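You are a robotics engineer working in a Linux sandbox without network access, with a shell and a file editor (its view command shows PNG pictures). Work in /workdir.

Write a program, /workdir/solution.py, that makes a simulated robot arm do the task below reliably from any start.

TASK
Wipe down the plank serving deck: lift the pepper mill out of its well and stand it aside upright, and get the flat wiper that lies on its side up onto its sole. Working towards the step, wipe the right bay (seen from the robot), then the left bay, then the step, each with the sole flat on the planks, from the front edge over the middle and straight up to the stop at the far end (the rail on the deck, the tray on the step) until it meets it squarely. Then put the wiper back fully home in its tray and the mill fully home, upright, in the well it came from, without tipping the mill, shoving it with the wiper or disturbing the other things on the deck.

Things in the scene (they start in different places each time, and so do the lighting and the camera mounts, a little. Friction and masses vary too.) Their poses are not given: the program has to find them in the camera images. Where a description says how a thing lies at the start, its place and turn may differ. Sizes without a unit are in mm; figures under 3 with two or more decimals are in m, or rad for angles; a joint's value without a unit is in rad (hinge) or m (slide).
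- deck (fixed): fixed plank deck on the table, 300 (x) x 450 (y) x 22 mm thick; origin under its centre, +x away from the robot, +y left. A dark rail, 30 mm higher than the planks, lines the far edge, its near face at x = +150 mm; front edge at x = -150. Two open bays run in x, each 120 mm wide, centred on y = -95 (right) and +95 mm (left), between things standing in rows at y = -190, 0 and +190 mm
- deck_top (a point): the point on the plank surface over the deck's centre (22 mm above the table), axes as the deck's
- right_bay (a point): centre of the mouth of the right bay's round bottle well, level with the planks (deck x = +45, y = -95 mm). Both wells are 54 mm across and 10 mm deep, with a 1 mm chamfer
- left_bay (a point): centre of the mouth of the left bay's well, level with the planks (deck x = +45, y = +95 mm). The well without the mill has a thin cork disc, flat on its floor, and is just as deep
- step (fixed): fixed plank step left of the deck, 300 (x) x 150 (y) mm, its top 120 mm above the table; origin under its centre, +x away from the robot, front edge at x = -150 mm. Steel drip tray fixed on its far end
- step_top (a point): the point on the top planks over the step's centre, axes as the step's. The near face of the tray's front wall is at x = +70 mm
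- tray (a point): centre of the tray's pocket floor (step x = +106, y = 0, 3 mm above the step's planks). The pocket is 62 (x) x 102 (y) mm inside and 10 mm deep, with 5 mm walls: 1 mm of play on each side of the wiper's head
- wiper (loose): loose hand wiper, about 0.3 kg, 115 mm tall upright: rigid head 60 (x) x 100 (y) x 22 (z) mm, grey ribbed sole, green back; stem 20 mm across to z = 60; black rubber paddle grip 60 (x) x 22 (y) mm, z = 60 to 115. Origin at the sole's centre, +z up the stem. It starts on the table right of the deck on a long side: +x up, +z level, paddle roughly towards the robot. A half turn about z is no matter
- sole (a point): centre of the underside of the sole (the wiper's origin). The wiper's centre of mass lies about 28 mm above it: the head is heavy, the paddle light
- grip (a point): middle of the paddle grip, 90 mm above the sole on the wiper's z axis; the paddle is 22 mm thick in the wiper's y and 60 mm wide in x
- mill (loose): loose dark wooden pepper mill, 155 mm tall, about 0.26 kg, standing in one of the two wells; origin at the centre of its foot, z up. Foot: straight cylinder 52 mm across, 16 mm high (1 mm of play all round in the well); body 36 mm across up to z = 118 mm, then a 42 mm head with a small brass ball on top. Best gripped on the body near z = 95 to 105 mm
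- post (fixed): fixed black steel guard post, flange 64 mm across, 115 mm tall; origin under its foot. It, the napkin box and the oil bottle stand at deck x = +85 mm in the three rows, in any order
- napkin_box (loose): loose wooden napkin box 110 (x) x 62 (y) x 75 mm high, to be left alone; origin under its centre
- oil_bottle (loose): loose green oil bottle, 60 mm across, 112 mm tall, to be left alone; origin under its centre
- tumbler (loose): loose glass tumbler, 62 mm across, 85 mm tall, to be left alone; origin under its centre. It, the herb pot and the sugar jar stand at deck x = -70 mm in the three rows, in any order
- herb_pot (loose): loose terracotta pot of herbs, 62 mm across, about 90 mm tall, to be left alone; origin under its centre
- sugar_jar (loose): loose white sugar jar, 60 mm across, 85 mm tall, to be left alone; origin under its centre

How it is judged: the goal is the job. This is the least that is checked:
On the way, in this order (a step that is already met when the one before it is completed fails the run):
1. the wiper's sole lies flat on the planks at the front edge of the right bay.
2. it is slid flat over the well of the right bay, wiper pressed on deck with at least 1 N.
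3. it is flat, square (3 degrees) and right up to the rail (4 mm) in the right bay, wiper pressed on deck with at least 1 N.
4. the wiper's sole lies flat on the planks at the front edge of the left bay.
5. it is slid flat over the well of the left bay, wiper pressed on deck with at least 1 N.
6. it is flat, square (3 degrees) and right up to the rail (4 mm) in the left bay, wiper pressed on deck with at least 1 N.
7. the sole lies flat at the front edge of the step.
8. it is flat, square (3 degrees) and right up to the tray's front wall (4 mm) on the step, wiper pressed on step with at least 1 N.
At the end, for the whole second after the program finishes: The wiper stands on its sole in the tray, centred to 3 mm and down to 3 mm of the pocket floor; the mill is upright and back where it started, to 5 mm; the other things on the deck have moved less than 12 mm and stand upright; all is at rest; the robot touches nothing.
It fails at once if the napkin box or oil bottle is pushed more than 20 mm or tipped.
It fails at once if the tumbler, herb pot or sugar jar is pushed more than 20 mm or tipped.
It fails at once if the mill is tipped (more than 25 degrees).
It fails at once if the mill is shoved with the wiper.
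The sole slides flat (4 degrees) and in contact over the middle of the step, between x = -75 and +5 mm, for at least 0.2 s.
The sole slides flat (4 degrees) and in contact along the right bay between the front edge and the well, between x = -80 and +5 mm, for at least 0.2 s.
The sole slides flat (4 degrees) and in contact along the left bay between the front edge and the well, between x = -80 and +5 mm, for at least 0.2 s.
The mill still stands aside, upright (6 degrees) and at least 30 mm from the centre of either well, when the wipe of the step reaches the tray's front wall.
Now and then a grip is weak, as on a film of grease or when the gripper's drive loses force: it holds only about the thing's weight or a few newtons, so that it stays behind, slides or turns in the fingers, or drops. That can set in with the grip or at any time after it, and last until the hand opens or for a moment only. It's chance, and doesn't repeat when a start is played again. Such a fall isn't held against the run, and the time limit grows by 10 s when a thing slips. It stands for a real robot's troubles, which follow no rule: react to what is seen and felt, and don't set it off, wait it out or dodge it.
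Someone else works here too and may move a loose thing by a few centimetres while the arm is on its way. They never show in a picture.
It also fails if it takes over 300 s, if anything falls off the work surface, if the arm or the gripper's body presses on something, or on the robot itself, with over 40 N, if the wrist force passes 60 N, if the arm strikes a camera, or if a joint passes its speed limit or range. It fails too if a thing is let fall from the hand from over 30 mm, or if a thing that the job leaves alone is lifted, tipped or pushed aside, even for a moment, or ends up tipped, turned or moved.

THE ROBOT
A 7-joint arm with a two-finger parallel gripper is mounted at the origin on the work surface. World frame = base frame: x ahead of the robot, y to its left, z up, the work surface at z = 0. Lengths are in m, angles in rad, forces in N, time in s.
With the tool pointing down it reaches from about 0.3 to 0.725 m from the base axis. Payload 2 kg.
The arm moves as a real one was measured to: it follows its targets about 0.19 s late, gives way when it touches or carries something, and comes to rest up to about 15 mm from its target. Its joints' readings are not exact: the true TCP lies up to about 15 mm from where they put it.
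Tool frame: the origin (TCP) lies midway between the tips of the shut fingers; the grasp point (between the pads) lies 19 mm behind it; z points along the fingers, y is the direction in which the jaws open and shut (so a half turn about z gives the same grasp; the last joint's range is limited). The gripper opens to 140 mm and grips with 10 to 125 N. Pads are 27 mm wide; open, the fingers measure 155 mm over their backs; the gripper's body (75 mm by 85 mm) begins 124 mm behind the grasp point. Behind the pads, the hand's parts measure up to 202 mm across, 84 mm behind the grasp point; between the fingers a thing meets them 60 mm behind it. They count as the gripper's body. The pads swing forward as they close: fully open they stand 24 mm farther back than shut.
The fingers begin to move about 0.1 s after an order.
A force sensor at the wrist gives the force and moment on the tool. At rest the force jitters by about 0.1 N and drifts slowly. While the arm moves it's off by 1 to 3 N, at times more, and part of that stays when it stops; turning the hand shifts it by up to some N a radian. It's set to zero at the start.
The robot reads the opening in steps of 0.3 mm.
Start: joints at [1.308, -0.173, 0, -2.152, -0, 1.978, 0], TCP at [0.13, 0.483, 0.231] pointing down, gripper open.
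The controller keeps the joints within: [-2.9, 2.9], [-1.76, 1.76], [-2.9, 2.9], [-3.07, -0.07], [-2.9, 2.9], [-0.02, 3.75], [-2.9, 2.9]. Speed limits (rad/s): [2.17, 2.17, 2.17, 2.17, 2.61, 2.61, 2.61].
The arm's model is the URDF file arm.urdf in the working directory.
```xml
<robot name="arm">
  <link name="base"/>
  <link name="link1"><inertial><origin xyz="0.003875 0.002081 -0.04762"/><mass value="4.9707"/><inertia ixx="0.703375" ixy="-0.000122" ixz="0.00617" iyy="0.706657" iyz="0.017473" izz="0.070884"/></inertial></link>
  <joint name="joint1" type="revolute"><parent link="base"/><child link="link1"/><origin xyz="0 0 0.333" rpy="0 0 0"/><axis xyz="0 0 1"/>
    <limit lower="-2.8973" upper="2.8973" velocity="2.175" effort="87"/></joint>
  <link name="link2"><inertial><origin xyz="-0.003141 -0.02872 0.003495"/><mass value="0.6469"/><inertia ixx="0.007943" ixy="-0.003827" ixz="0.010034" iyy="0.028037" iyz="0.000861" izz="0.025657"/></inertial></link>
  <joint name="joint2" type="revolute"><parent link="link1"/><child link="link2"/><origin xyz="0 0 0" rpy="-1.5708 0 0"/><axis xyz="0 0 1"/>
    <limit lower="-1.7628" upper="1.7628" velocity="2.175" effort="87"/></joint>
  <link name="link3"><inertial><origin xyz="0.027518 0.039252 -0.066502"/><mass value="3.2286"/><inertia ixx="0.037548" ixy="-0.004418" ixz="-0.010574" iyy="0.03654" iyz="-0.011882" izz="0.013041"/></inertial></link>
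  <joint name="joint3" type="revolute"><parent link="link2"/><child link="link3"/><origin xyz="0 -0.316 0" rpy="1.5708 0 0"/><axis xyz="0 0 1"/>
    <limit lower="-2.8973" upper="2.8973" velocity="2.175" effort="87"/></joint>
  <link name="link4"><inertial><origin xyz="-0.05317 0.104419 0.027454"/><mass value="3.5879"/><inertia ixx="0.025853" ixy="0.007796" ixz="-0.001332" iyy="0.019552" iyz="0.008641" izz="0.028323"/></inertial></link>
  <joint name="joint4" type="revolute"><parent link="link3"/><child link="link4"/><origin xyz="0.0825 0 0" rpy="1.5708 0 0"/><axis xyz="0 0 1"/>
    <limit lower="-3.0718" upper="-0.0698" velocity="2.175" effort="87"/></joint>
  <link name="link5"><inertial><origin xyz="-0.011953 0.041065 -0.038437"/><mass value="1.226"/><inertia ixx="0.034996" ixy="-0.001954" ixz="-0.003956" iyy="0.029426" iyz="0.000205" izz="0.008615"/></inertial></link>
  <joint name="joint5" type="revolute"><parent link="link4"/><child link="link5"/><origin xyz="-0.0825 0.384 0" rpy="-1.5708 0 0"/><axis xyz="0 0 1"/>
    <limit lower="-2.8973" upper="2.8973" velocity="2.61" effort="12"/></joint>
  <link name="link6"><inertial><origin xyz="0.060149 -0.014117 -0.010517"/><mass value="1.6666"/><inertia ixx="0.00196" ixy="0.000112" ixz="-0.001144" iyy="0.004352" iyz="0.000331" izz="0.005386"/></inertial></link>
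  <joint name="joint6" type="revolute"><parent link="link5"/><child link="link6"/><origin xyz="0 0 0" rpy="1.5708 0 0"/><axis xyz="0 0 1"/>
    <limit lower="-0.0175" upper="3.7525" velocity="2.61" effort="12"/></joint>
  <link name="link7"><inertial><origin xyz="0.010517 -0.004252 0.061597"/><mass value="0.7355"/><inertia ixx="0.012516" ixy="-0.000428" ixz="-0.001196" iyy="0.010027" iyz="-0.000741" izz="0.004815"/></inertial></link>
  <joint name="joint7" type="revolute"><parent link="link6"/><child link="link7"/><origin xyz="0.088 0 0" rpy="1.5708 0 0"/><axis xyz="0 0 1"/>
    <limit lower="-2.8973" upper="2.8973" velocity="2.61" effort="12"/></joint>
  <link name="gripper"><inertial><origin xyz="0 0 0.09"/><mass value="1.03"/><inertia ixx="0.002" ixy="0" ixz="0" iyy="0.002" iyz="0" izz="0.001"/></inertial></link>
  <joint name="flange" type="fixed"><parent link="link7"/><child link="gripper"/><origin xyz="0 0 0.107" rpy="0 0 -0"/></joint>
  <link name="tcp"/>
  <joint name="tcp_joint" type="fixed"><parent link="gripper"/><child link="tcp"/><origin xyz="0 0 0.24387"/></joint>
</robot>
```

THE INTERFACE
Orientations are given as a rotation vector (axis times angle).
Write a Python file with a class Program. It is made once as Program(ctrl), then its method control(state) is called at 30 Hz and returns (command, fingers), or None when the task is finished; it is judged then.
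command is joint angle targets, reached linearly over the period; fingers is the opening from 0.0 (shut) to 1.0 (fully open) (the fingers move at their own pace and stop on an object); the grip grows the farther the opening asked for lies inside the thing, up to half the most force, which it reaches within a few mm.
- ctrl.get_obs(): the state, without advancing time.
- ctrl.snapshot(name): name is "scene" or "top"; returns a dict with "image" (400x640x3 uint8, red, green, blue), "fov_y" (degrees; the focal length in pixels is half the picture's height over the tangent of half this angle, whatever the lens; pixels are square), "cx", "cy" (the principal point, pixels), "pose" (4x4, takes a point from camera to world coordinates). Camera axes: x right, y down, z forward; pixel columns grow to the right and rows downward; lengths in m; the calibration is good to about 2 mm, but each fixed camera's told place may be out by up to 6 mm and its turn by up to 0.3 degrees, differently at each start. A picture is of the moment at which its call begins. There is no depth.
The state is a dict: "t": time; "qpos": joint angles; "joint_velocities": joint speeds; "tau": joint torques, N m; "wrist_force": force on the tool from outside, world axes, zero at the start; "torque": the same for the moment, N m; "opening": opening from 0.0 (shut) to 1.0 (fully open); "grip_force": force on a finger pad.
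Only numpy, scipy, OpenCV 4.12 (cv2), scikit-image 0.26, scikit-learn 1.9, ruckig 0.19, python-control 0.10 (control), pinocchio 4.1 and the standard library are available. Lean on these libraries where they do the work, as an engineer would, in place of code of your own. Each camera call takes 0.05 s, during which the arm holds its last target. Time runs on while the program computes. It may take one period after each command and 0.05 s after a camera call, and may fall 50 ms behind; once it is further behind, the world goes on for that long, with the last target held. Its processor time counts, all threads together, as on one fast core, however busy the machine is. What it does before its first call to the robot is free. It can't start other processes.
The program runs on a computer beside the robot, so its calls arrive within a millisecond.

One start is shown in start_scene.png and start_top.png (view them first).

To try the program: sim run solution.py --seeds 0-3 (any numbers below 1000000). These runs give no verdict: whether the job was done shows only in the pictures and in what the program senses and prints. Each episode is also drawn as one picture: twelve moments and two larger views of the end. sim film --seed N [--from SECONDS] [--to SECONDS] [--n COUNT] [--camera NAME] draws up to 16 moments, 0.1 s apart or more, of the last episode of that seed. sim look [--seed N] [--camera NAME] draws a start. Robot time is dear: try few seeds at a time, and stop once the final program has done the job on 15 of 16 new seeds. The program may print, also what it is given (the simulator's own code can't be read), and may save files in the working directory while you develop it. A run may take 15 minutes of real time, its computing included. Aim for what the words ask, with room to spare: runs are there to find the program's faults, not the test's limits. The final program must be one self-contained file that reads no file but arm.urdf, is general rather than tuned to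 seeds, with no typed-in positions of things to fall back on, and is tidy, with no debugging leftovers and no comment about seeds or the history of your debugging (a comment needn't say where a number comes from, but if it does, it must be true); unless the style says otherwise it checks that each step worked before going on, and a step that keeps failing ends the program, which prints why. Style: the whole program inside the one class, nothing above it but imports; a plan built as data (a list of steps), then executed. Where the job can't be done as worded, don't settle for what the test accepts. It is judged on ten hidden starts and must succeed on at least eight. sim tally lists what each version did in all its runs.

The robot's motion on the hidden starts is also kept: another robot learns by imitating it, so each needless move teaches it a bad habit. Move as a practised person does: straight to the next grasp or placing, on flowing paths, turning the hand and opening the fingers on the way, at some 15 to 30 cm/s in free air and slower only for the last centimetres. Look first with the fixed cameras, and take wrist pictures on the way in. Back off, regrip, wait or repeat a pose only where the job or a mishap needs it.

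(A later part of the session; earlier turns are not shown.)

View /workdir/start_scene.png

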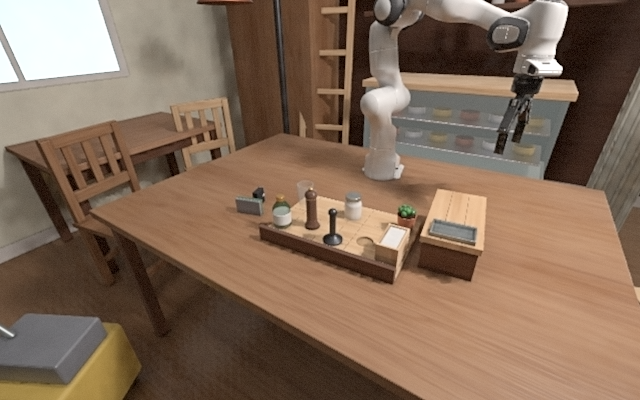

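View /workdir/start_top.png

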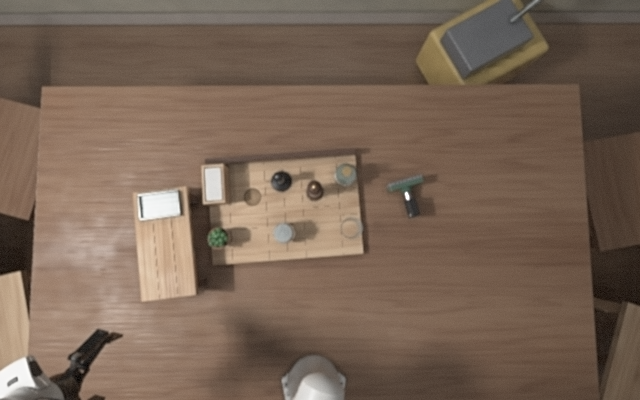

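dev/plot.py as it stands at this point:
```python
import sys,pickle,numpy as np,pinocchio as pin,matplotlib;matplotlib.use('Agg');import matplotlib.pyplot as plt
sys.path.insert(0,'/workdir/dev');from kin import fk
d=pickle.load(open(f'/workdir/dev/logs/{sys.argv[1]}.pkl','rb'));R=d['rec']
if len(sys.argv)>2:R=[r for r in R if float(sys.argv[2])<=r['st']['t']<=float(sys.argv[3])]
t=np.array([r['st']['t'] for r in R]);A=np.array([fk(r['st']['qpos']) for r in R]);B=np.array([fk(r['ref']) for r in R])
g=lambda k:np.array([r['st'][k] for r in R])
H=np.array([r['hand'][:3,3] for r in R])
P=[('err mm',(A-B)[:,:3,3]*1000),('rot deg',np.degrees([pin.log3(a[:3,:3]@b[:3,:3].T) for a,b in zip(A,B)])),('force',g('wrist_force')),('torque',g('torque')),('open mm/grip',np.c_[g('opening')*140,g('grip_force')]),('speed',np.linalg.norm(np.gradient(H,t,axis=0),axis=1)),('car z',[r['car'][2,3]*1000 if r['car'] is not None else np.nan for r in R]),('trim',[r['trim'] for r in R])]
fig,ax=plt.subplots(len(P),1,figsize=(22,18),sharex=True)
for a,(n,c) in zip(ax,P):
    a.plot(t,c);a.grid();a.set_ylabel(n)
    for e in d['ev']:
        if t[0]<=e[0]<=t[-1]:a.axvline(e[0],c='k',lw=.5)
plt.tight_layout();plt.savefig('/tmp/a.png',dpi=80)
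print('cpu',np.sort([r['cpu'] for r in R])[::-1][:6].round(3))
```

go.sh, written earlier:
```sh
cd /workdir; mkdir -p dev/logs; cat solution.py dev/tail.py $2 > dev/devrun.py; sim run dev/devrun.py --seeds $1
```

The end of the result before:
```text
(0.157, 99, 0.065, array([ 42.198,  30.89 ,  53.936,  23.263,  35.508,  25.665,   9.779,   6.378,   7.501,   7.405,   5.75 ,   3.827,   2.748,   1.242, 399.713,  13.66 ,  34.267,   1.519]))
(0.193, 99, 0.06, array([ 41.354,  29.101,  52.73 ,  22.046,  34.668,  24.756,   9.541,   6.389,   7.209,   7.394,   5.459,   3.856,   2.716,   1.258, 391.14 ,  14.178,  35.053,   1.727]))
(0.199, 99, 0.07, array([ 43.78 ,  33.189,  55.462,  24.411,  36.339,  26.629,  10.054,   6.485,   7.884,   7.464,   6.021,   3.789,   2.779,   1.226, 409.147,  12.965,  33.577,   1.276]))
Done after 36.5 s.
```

```bash
cd /workdir; bash dev/go.sh 0-3; python dev/plot.py r509_-51
```

View /tmp/a.png

```text
seed 0: ran (40.83 s, 0.29 s of it while the program computed)
  peaks (forces smoothed over 0.04 s; joint_speed as a share of its limit): {'wrist_N': 8.38, 'joint_speed': 0.54}
  printed:
      4.06 grip mill {'gap': 34.4, 'pos': [-20.1, 0.0, 96.4], 'off': [-5.2, 2.8, -5.0]}
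      6.53 touch {'short': 1.2}
      7.44 watch {'score': 0.8, 'shift': [-0.9, -1.8]}
      7.92 watch {'score': 0.8, 'shift': [0.5, 0.5]}
      9.44 watch {'score': 0.7, 'shift': [-0.3, -0.0]}
      10.64 grip wiper {'gap': 20.8, 'pos': [68.0, -0.0, 50.5], 'off': [-0.1, 6.7, -4.3]}
      12.79 inhand {'a': 0.8, 'b': 0.8, 'shift': [-7.0, 0.7, -0.2]}
      13.96 touch {'short': -1.5}
      16.02 grip wiper {'gap': 20.5, 'pos': [-2.3, 0.0, 87.1], 'off': [-4.1, 4.0, -4.0]}
      17.69 stroke {'median': 4.8, 'low': 2.8}
      18.56 touch {'short': 3.1}
      21.52 touch {'short': -0.0}
      23.16 stroke {'median': 5.1, 'low': 4.2}
      24.16 touch {'short': -0.7}
      26.99 touch {'short': 0.5}
      28.09 stroke {'median': 5.1, 'low': 4.7}
      29.09 touch {'short': -1.6}
      30.59 rim {'off': [-3.5, -5.4, 11.3]}
      31.02 in {'off': [0.8, 0.0, 6.0]}
      31.79 home {'off': [-0.5, -0.8, 1.0]}
      32.04 check {'score': 0.8, 'shift': [0.2, 3.1, 0.3]}
      32.69 watch {'score': 0.5, 'shift': [-0.9, -1.4]}
      33.17 watch {'score': 0.6, 'shift': [1.1, -2.3]}
      33.66 watch {'score': 0.6, 'shift': [-2.0, -0.5]}
      34.83 grip mill {'gap': 34.8, 'pos': [-19.6, 0.0, 96.6], 'off': [-4.8, 4.2, -5.7]}
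      37.26 rim {'off': [4.1, 0.8, 7.6]}
      37.56 in {'off': [0.1, -0.4, 5.8]}
      38.33 home {'off': [-0.6, -0.9, -1.5]}
      39.48 check {'score': 0.9, 'shift': [0.1, 0.7, -3.4]}
    Done after 39.5 s.
    log r509_-50
seed 1: ran (40.55 s, 0.32 s of it while the program computed)
  peaks (forces smoothed over 0.04 s; joint_speed as a share of its limit): {'wrist_N': 8.18, 'joint_speed': 0.6}
  printed:
      3.63 grip mill {'gap': 34.4, 'pos': [-20.0, -0.0, 96.3], 'off': [-5.9, 4.5, -4.8]}
      6.03 touch {'short': 1.1}
      6.98 watch {'score': 0.8, 'shift': [-0.2, -0.3]}
      7.47 watch {'score': 0.8, 'shift': [-0.2, 1.8]}
      7.98 watch {'score': 0.8, 'shift': [-0.2, -0.2]}
      8.47 watch {'score': 0.5, 'shift': [0.7, -1.8]}
      8.95 watch {'score': 0.8, 'shift': [-0.4, 0.7]}
      9.43 watch {'score': 0.7, 'shift': [-0.2, -0.0]}
      10.37 grip wiper {'gap': 20.8, 'pos': [69.5, -0.0, 49.9], 'off': [-0.7, 7.4, -4.2]}
      12.75 inhand {'a': 0.9, 'b': 0.9, 'shift': [-12.0, -1.1, -3.3]}
      13.85 touch {'short': 0.1}
      15.82 grip wiper {'gap': 20.5, 'pos': [0.7, -0.0, 87.0], 'off': [-3.9, 4.1, -3.6]}
      17.45 stroke {'median': 4.9, 'low': 2.4}
      18.45 touch {'short': -1.1}
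      21.38 touch {'short': 0.0}
      23.02 stroke {'median': 5.1, 'low': 4.4}
      23.98 touch {'short': 0.0}
      26.82 touch {'short': 0.4}
      27.92 stroke {'median': 5.0, 'low': 4.3}
      28.82 touch {'short': 0.1}
      30.32 rim {'off': [-3.2, -5.7, 10.9]}
      30.75 in {'off': [1.0, 1.7, 6.4]}
      31.52 home {'off': [-0.7, 0.7, 0.7]}
      31.77 check {'score': 0.9, 'shift': [0.0, -0.3, -0.3]}
      32.42 watch {'score': 0.5, 'shift': [-1.2, -1.1]}
      32.90 watch {'score': 0.5, 'shift': [-1.2, -0.8]}
      33.38 watch {'score': 0.5, 'shift': [-1.4, -0.9]}
      34.55 grip mill {'gap': 34.8, 'pos': [-19.6, 0.0, 96.3], 'off': [-6.0, 7.1, -5.7]}
      36.98 rim {'off': [4.5, -0.1, 7.7]}
      37.28 in {'off': [0.2, -0.4, 6.2]}
      38.05 home {'off': [-1.9, -1.0, -1.0]}
      39.20 check {'score': 0.8, 'shift': [0.2, -2.0, -3.8]}
    Done after 39.2 s.
    log r483_103
seed 2: ran (99.27 s, 2.8 s of it while the program computed)
  peaks (forces smoothed over 0.04 s; joint_speed as a share of its limit): {'wrist_N': 20.13, 'joint_speed': 0.57}
  printed:
      4.43 grip mill {'gap': 34.4, 'pos': [-20.4, 0.0, 96.8], 'off': [-5.7, 5.4, -5.8]}
      6.73 touch {'short': 1.5}
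      7.68 watch {'score': 0.8, 'shift': [1.1, -3.2]}
      9.13 watch {'score': 0.7, 'shift': [-0.8, -0.2]}
      10.43 grip wiper {'gap': 20.8, 'pos': [67.8, -0.0, 50.7], 'off': [-0.6, 8.6, -4.6]}
      12.68 inhand {'a': 0.8, 'b': 0.8, 'shift': [-9.8, 0.7, -5.3]}
      13.88 touch {'short': -2.9}
      16.02 grip wiper {'gap': 20.5, 'pos': [-4.6, 0.0, 87.1], 'off': [-6.1, 4.3, -4.8]}
      17.65 stroke {'median': 4.8, 'low': 2.1}
      18.52 touch {'short': 1.1}
    21.4 s, trying to wipe the left bay: the hand ran into something.
      21.52 touch {'short': 0.4}
      24.10 find {'score': [0.9, 0.5], 'pos': [-121.7, 98.1, 22.0], 'up': 1.0}
      25.04 watch {'score': 0.9, 'shift': [0.3, -0.4]}
      25.52 watch {'score': 0.9, 'shift': [-0.4, -0.6]}
      27.24 grip wiper {'gap': 20.8, 'pos': [-4.2, -0.0, 85.8], 'off': [-7.4, 1.4, -4.9]}
      28.88 stroke {'median': 5.1, 'low': 2.4}
      29.81 touch {'short': 0.0}
    32.7 s, trying to wipe the step: the hand ran into something.
      32.74 touch {'short': 0.4}
      35.42 find {'score': [0.9, 0.4], 'pos': [-172.4, 333.6, 120.0], 'up': 1.0}
      36.38 watch {'score': 0.9, 'shift': [-0.6, 0.5]}
      36.87 watch {'score': 0.9, 'shift': [0.6, -0.4]}
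      37.35 watch {'score': 0.9, 'shift': [0.0, -0.3]}
      38.68 grip wiper {'gap': 20.8, 'pos': [-4.2, -0.0, 85.3], 'off': [-7.2, -0.7, -5.4]}
      39.75 stroke {'median': 5.1, 'low': 4.5}
      40.75 touch {'short': -0.7}
      42.45 rim {'off': [-3.1, -4.0, 11.2]}
    42.9 s, trying to put the wiper in its tray: the hand ran into something.
      43.95 touch {'short': 13.5}
      46.83 find {'score': [0.8, 0.5], 'pos': [-17.8, 327.4, 120.0], 'up': 1.0}
      47.76 watch {'score': 0.8, 'shift': [-0.8, 1.0]}
      48.24 watch {'score': 0.8, 'shift': [0.6, -0.8]}
      48.73 watch {'score': 0.8, 'shift': [0.1, 0.3]}
      49.21 watch {'score': 0.8, 'shift': [8.1, 4.9]}
      50.38 grip wiper {'gap': 21.1, 'pos': [-3.8, -0.0, 85.6], 'off': [-7.5, 1.7, -5.8]}
      51.54 touch {'short': -0.5}
    53.6 s, trying to put the wiper in its tray: the wiper met nothing.
      54.24 touch {'short': 1.0}
      57.19 find {'score': [0.8, 0.5], 'pos': [-17.3, 327.6, 120.0], 'up': 1.0}
      58.11 watch {'score': 0.8, 'shift': [-1.5, -0.0]}
      58.59 watch {'score': 0.8, 'shift': [10.1, 4.0]}
      59.08 watch {'score': 0.8, 'shift': [0.1, -2.0]}
      59.56 watch {'score': 0.8, 'shift': [0.8, 1.8]}
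      60.66 grip wiper {'gap': 21.1, 'pos': [-3.9, -0.0, 85.8], 'off': [-7.5, 1.8, -5.8]}
      61.73 touch {'short': -0.6}
    63.8 s, trying to put the wiper in its tray: the wiper met nothing.
      64.76 touch {'short': 0.4}
      67.74 find {'score': [0.8, 0.5], 'pos': [-19.2, 327.3, 120.0], 'up': 1.0}
      68.69 watch {'score': 0.8, 'shift': [8.3, 2.7]}
      69.17 watch {'score': 0.8, 'shift': [-2.1, -0.6]}
      69.66 watch {'score': 0.8, 'shift': [-6.5, -1.6]}
      70.14 watch {'score': 0.8, 'shift': [8.7, 3.9]}
      71.31 grip wiper {'gap': 20.8, 'pos': [-3.8, -0.0, 85.3], 'off': [-7.5, 1.7, -5.8]}
      72.47 touch {'short': -0.3}
      73.94 touch {'short': -3.4}
      75.54 rim {'off': [-5.5, 5.7, 10.4]}
      75.97 in {'off': [0.7, -3.0, 6.3]}
      76.71 home {'off': [-0.4, -1.0, 0.7]}
      76.96 check {'score': 0.9, 'shift': [0.3, 2.6, 1.6]}
      77.61 watch {'score': 0.5, 'shift': [3.0, -18.6]}
      78.09 watch {'score': 0.6, 'shift': [-17.0, -16.2]}
      78.61 watch {'score': 0.6, 'shift': [11.9, -1.4]}
      79.09 watch {'score': 0.6, 'shift': [-11.6, 1.6]}
    79.6 s, trying to put the mill in its well: the hand ran into something.
      82.61 find {'score': [1.0], 'pos': [78.6, -8.8, 22.0], 'up': 1.0}
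    86.0 s, trying to put the mill in its well: the fingers closed to 25 mm with 39 N.
      88.83 find {'score': [1.0], 'pos': [70.9, -5.6, 22.0], 'up': 1.0}
    91.9 s, trying to put the mill in its well: the fingers closed to 25 mm with 38 N.
      94.74 find {'score': [1.0], 'pos': [72.8, -2.9, 22.0], 'up': 1.0}
    97.8 s, trying to put the mill in its well: the fingers closed to 25 mm with 38 N.
    Stopped: could not put the mill in its well in 4 tries.
    log r533_25
seed 3: ran (74.44 s, 2.24 s of it while the program computed)
  peaks (forces smoothed over 0.04 s; joint_speed as a share of its limit): {'wrist_N': 10.2, 'joint_speed': 0.54}
  printed:
      3.97 grip mill {'gap': 34.4, 'pos': [-20.1, -0.0, 96.6], 'off': [-6.0, 2.4, -6.5]}
      6.30 touch {'short': 0.9}
      7.22 watch {'score': 0.7, 'shift': [0.0, -0.8]}
      7.73 watch {'score': 0.8, 'shift': [0.0, -0.1]}
      8.70 watch {'score': 0.5, 'shift': [1.0, 0.3]}
      9.18 watch {'score': 0.7, 'shift': [-1.5, 0.1]}
      10.45 grip wiper {'gap': 20.8, 'pos': [67.9, -0.0, 50.4], 'off': [-1.4, 7.3, -6.2]}
      12.60 inhand {'a': 0.8, 'b': 0.8, 'shift': [-4.4, -0.1, 2.8]}
      13.80 touch {'short': -3.2}
      15.80 grip wiper {'gap': 20.5, 'pos': [-1.5, 0.0, 87.2], 'off': [-4.7, 4.2, -5.3]}
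      17.47 stroke {'median': 4.6, 'low': 3.0}
      18.33 touch {'short': 2.8}
      21.30 touch {'short': 0.0}
      22.93 stroke {'median': 5.1, 'low': 3.9}
      23.97 touch {'short': -0.9}
    26.8 s, trying to wipe the step: the hand ran into something.
      27.37 touch {'short': 0.1}
      29.85 find {'score': [0.9, 0.4], 'pos': [-198.6, 327.1, 120.0], 'up': 1.0}
      30.78 watch {'score': 0.9, 'shift': [-0.0, 1.2]}
      31.27 watch {'score': 0.9, 'shift': [-0.2, -0.5]}
      31.75 watch {'score': 0.9, 'shift': [-0.2, 0.1]}
      32.92 grip wiper {'gap': 20.5, 'pos': [-0.5, 0.0, 86.1], 'off': [-5.1, -1.3, -5.6]}
      34.02 stroke {'median': 4.8, 'low': 4.0}
      34.95 touch {'short': -0.0}
      36.78 rim {'off': [-2.7, -3.3, 9.9]}
      37.18 in {'off': [1.2, -0.8, 6.4]}
    37.2 s, trying to put the wiper in its tray: the hand ran into something.
      38.15 touch {'short': 13.1}
      40.80 find {'score': [0.9, 0.5], 'pos': [-37.7, 326.5, 120.0], 'up': 1.0}
      41.76 watch {'score': 0.9, 'shift': [0.5, 0.0]}
      42.24 watch {'score': 0.9, 'shift': [-0.7, -0.3]}
      42.73 watch {'score': 0.9, 'shift': [0.8, 1.1]}
      44.06 grip wiper {'gap': 20.8, 'pos': [-0.8, -0.0, 85.4], 'off': [-5.7, 0.5, -6.3]}
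      45.12 touch {'short': -0.4}
    47.2 s, trying to put the wiper in its tray: the wiper met nothing.
      48.09 touch {'short': 0.8}
      50.81 find {'score': [0.9, 0.5], 'pos': [-36.1, 323.8, 120.0], 'up': 1.0}
      51.72 watch {'score': 0.9, 'shift': [0.3, 0.0]}
      52.20 watch {'score': 0.9, 'shift': [0.1, 0.3]}
      52.68 watch {'score': 0.9, 'shift': [-0.3, -0.4]}
      54.02 grip wiper {'gap': 20.8, 'pos': [-0.7, -0.0, 85.4], 'off': [-5.7, 0.6, -6.3]}
      55.25 rim {'off': [-6.3, -5.4, 9.5]}
    55.8 s, trying to put the wiper in its tray: the wiper sticks on the rim.
      57.02 touch {'short': -0.2}
      59.73 find {'score': [0.9, 0.5], 'pos': [-37.8, 324.8, 120.0], 'up': 1.0}
      60.64 watch {'score': 0.9, 'shift': [-0.8, -0.2]}
      61.12 watch {'score': 0.9, 'shift': [0.4, 0.7]}
      61.61 watch {'score': 0.9, 'shift': [0.1, -1.0]}
      62.94 grip wiper {'gap': 20.8, 'pos': [-0.6, -0.0, 85.5], 'off': [-5.7, 0.5, -6.3]}
      64.17 rim {'off': [-7.0, 7.3, 9.5]}
      64.61 in {'off': [3.2, -4.1, 6.2]}
      65.28 home {'off': [6.5, -2.5, -0.2]}
      65.53 check {'score': 0.8, 'shift': [-0.0, -2.4, -3.3]}
      66.21 watch {'score': 0.5, 'shift': [6.3, -21.8]}
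      66.69 watch {'score': 0.5, 'shift': [2.7, 1.7]}
      67.17 watch {'score': 0.5, 'shift': [-2.7, -2.3]}
      68.44 grip mill {'gap': 34.4, 'pos': [-20.0, 0.0, 96.8], 'off': [-5.5, 4.0, -7.7]}
      71.17 rim {'off': [4.0, 0.2, 5.3]}
      71.17 in {'off': [4.0, 0.2, 5.3]}
      71.91 home {'off': [4.1, -1.0, -0.9]}
      73.06 check {'score': 0.9, 'shift': [-0.0, 1.3, -3.8]}
    Done after 73.1 s.
    log r501_-31
seed 0 drawn, picture: /workdir/pics/film_30_0.png
seed 1 drawn, picture: /workdir/pics/film_30_1.png
seed 2 drawn, picture: /workdir/pics/film_30_2.png
seed 3 drawn, picture: /workdir/pics/film_30_3.png
4 run
cpu [0.265 0.034 0.022 0.021 0.02  0.02 ]
```

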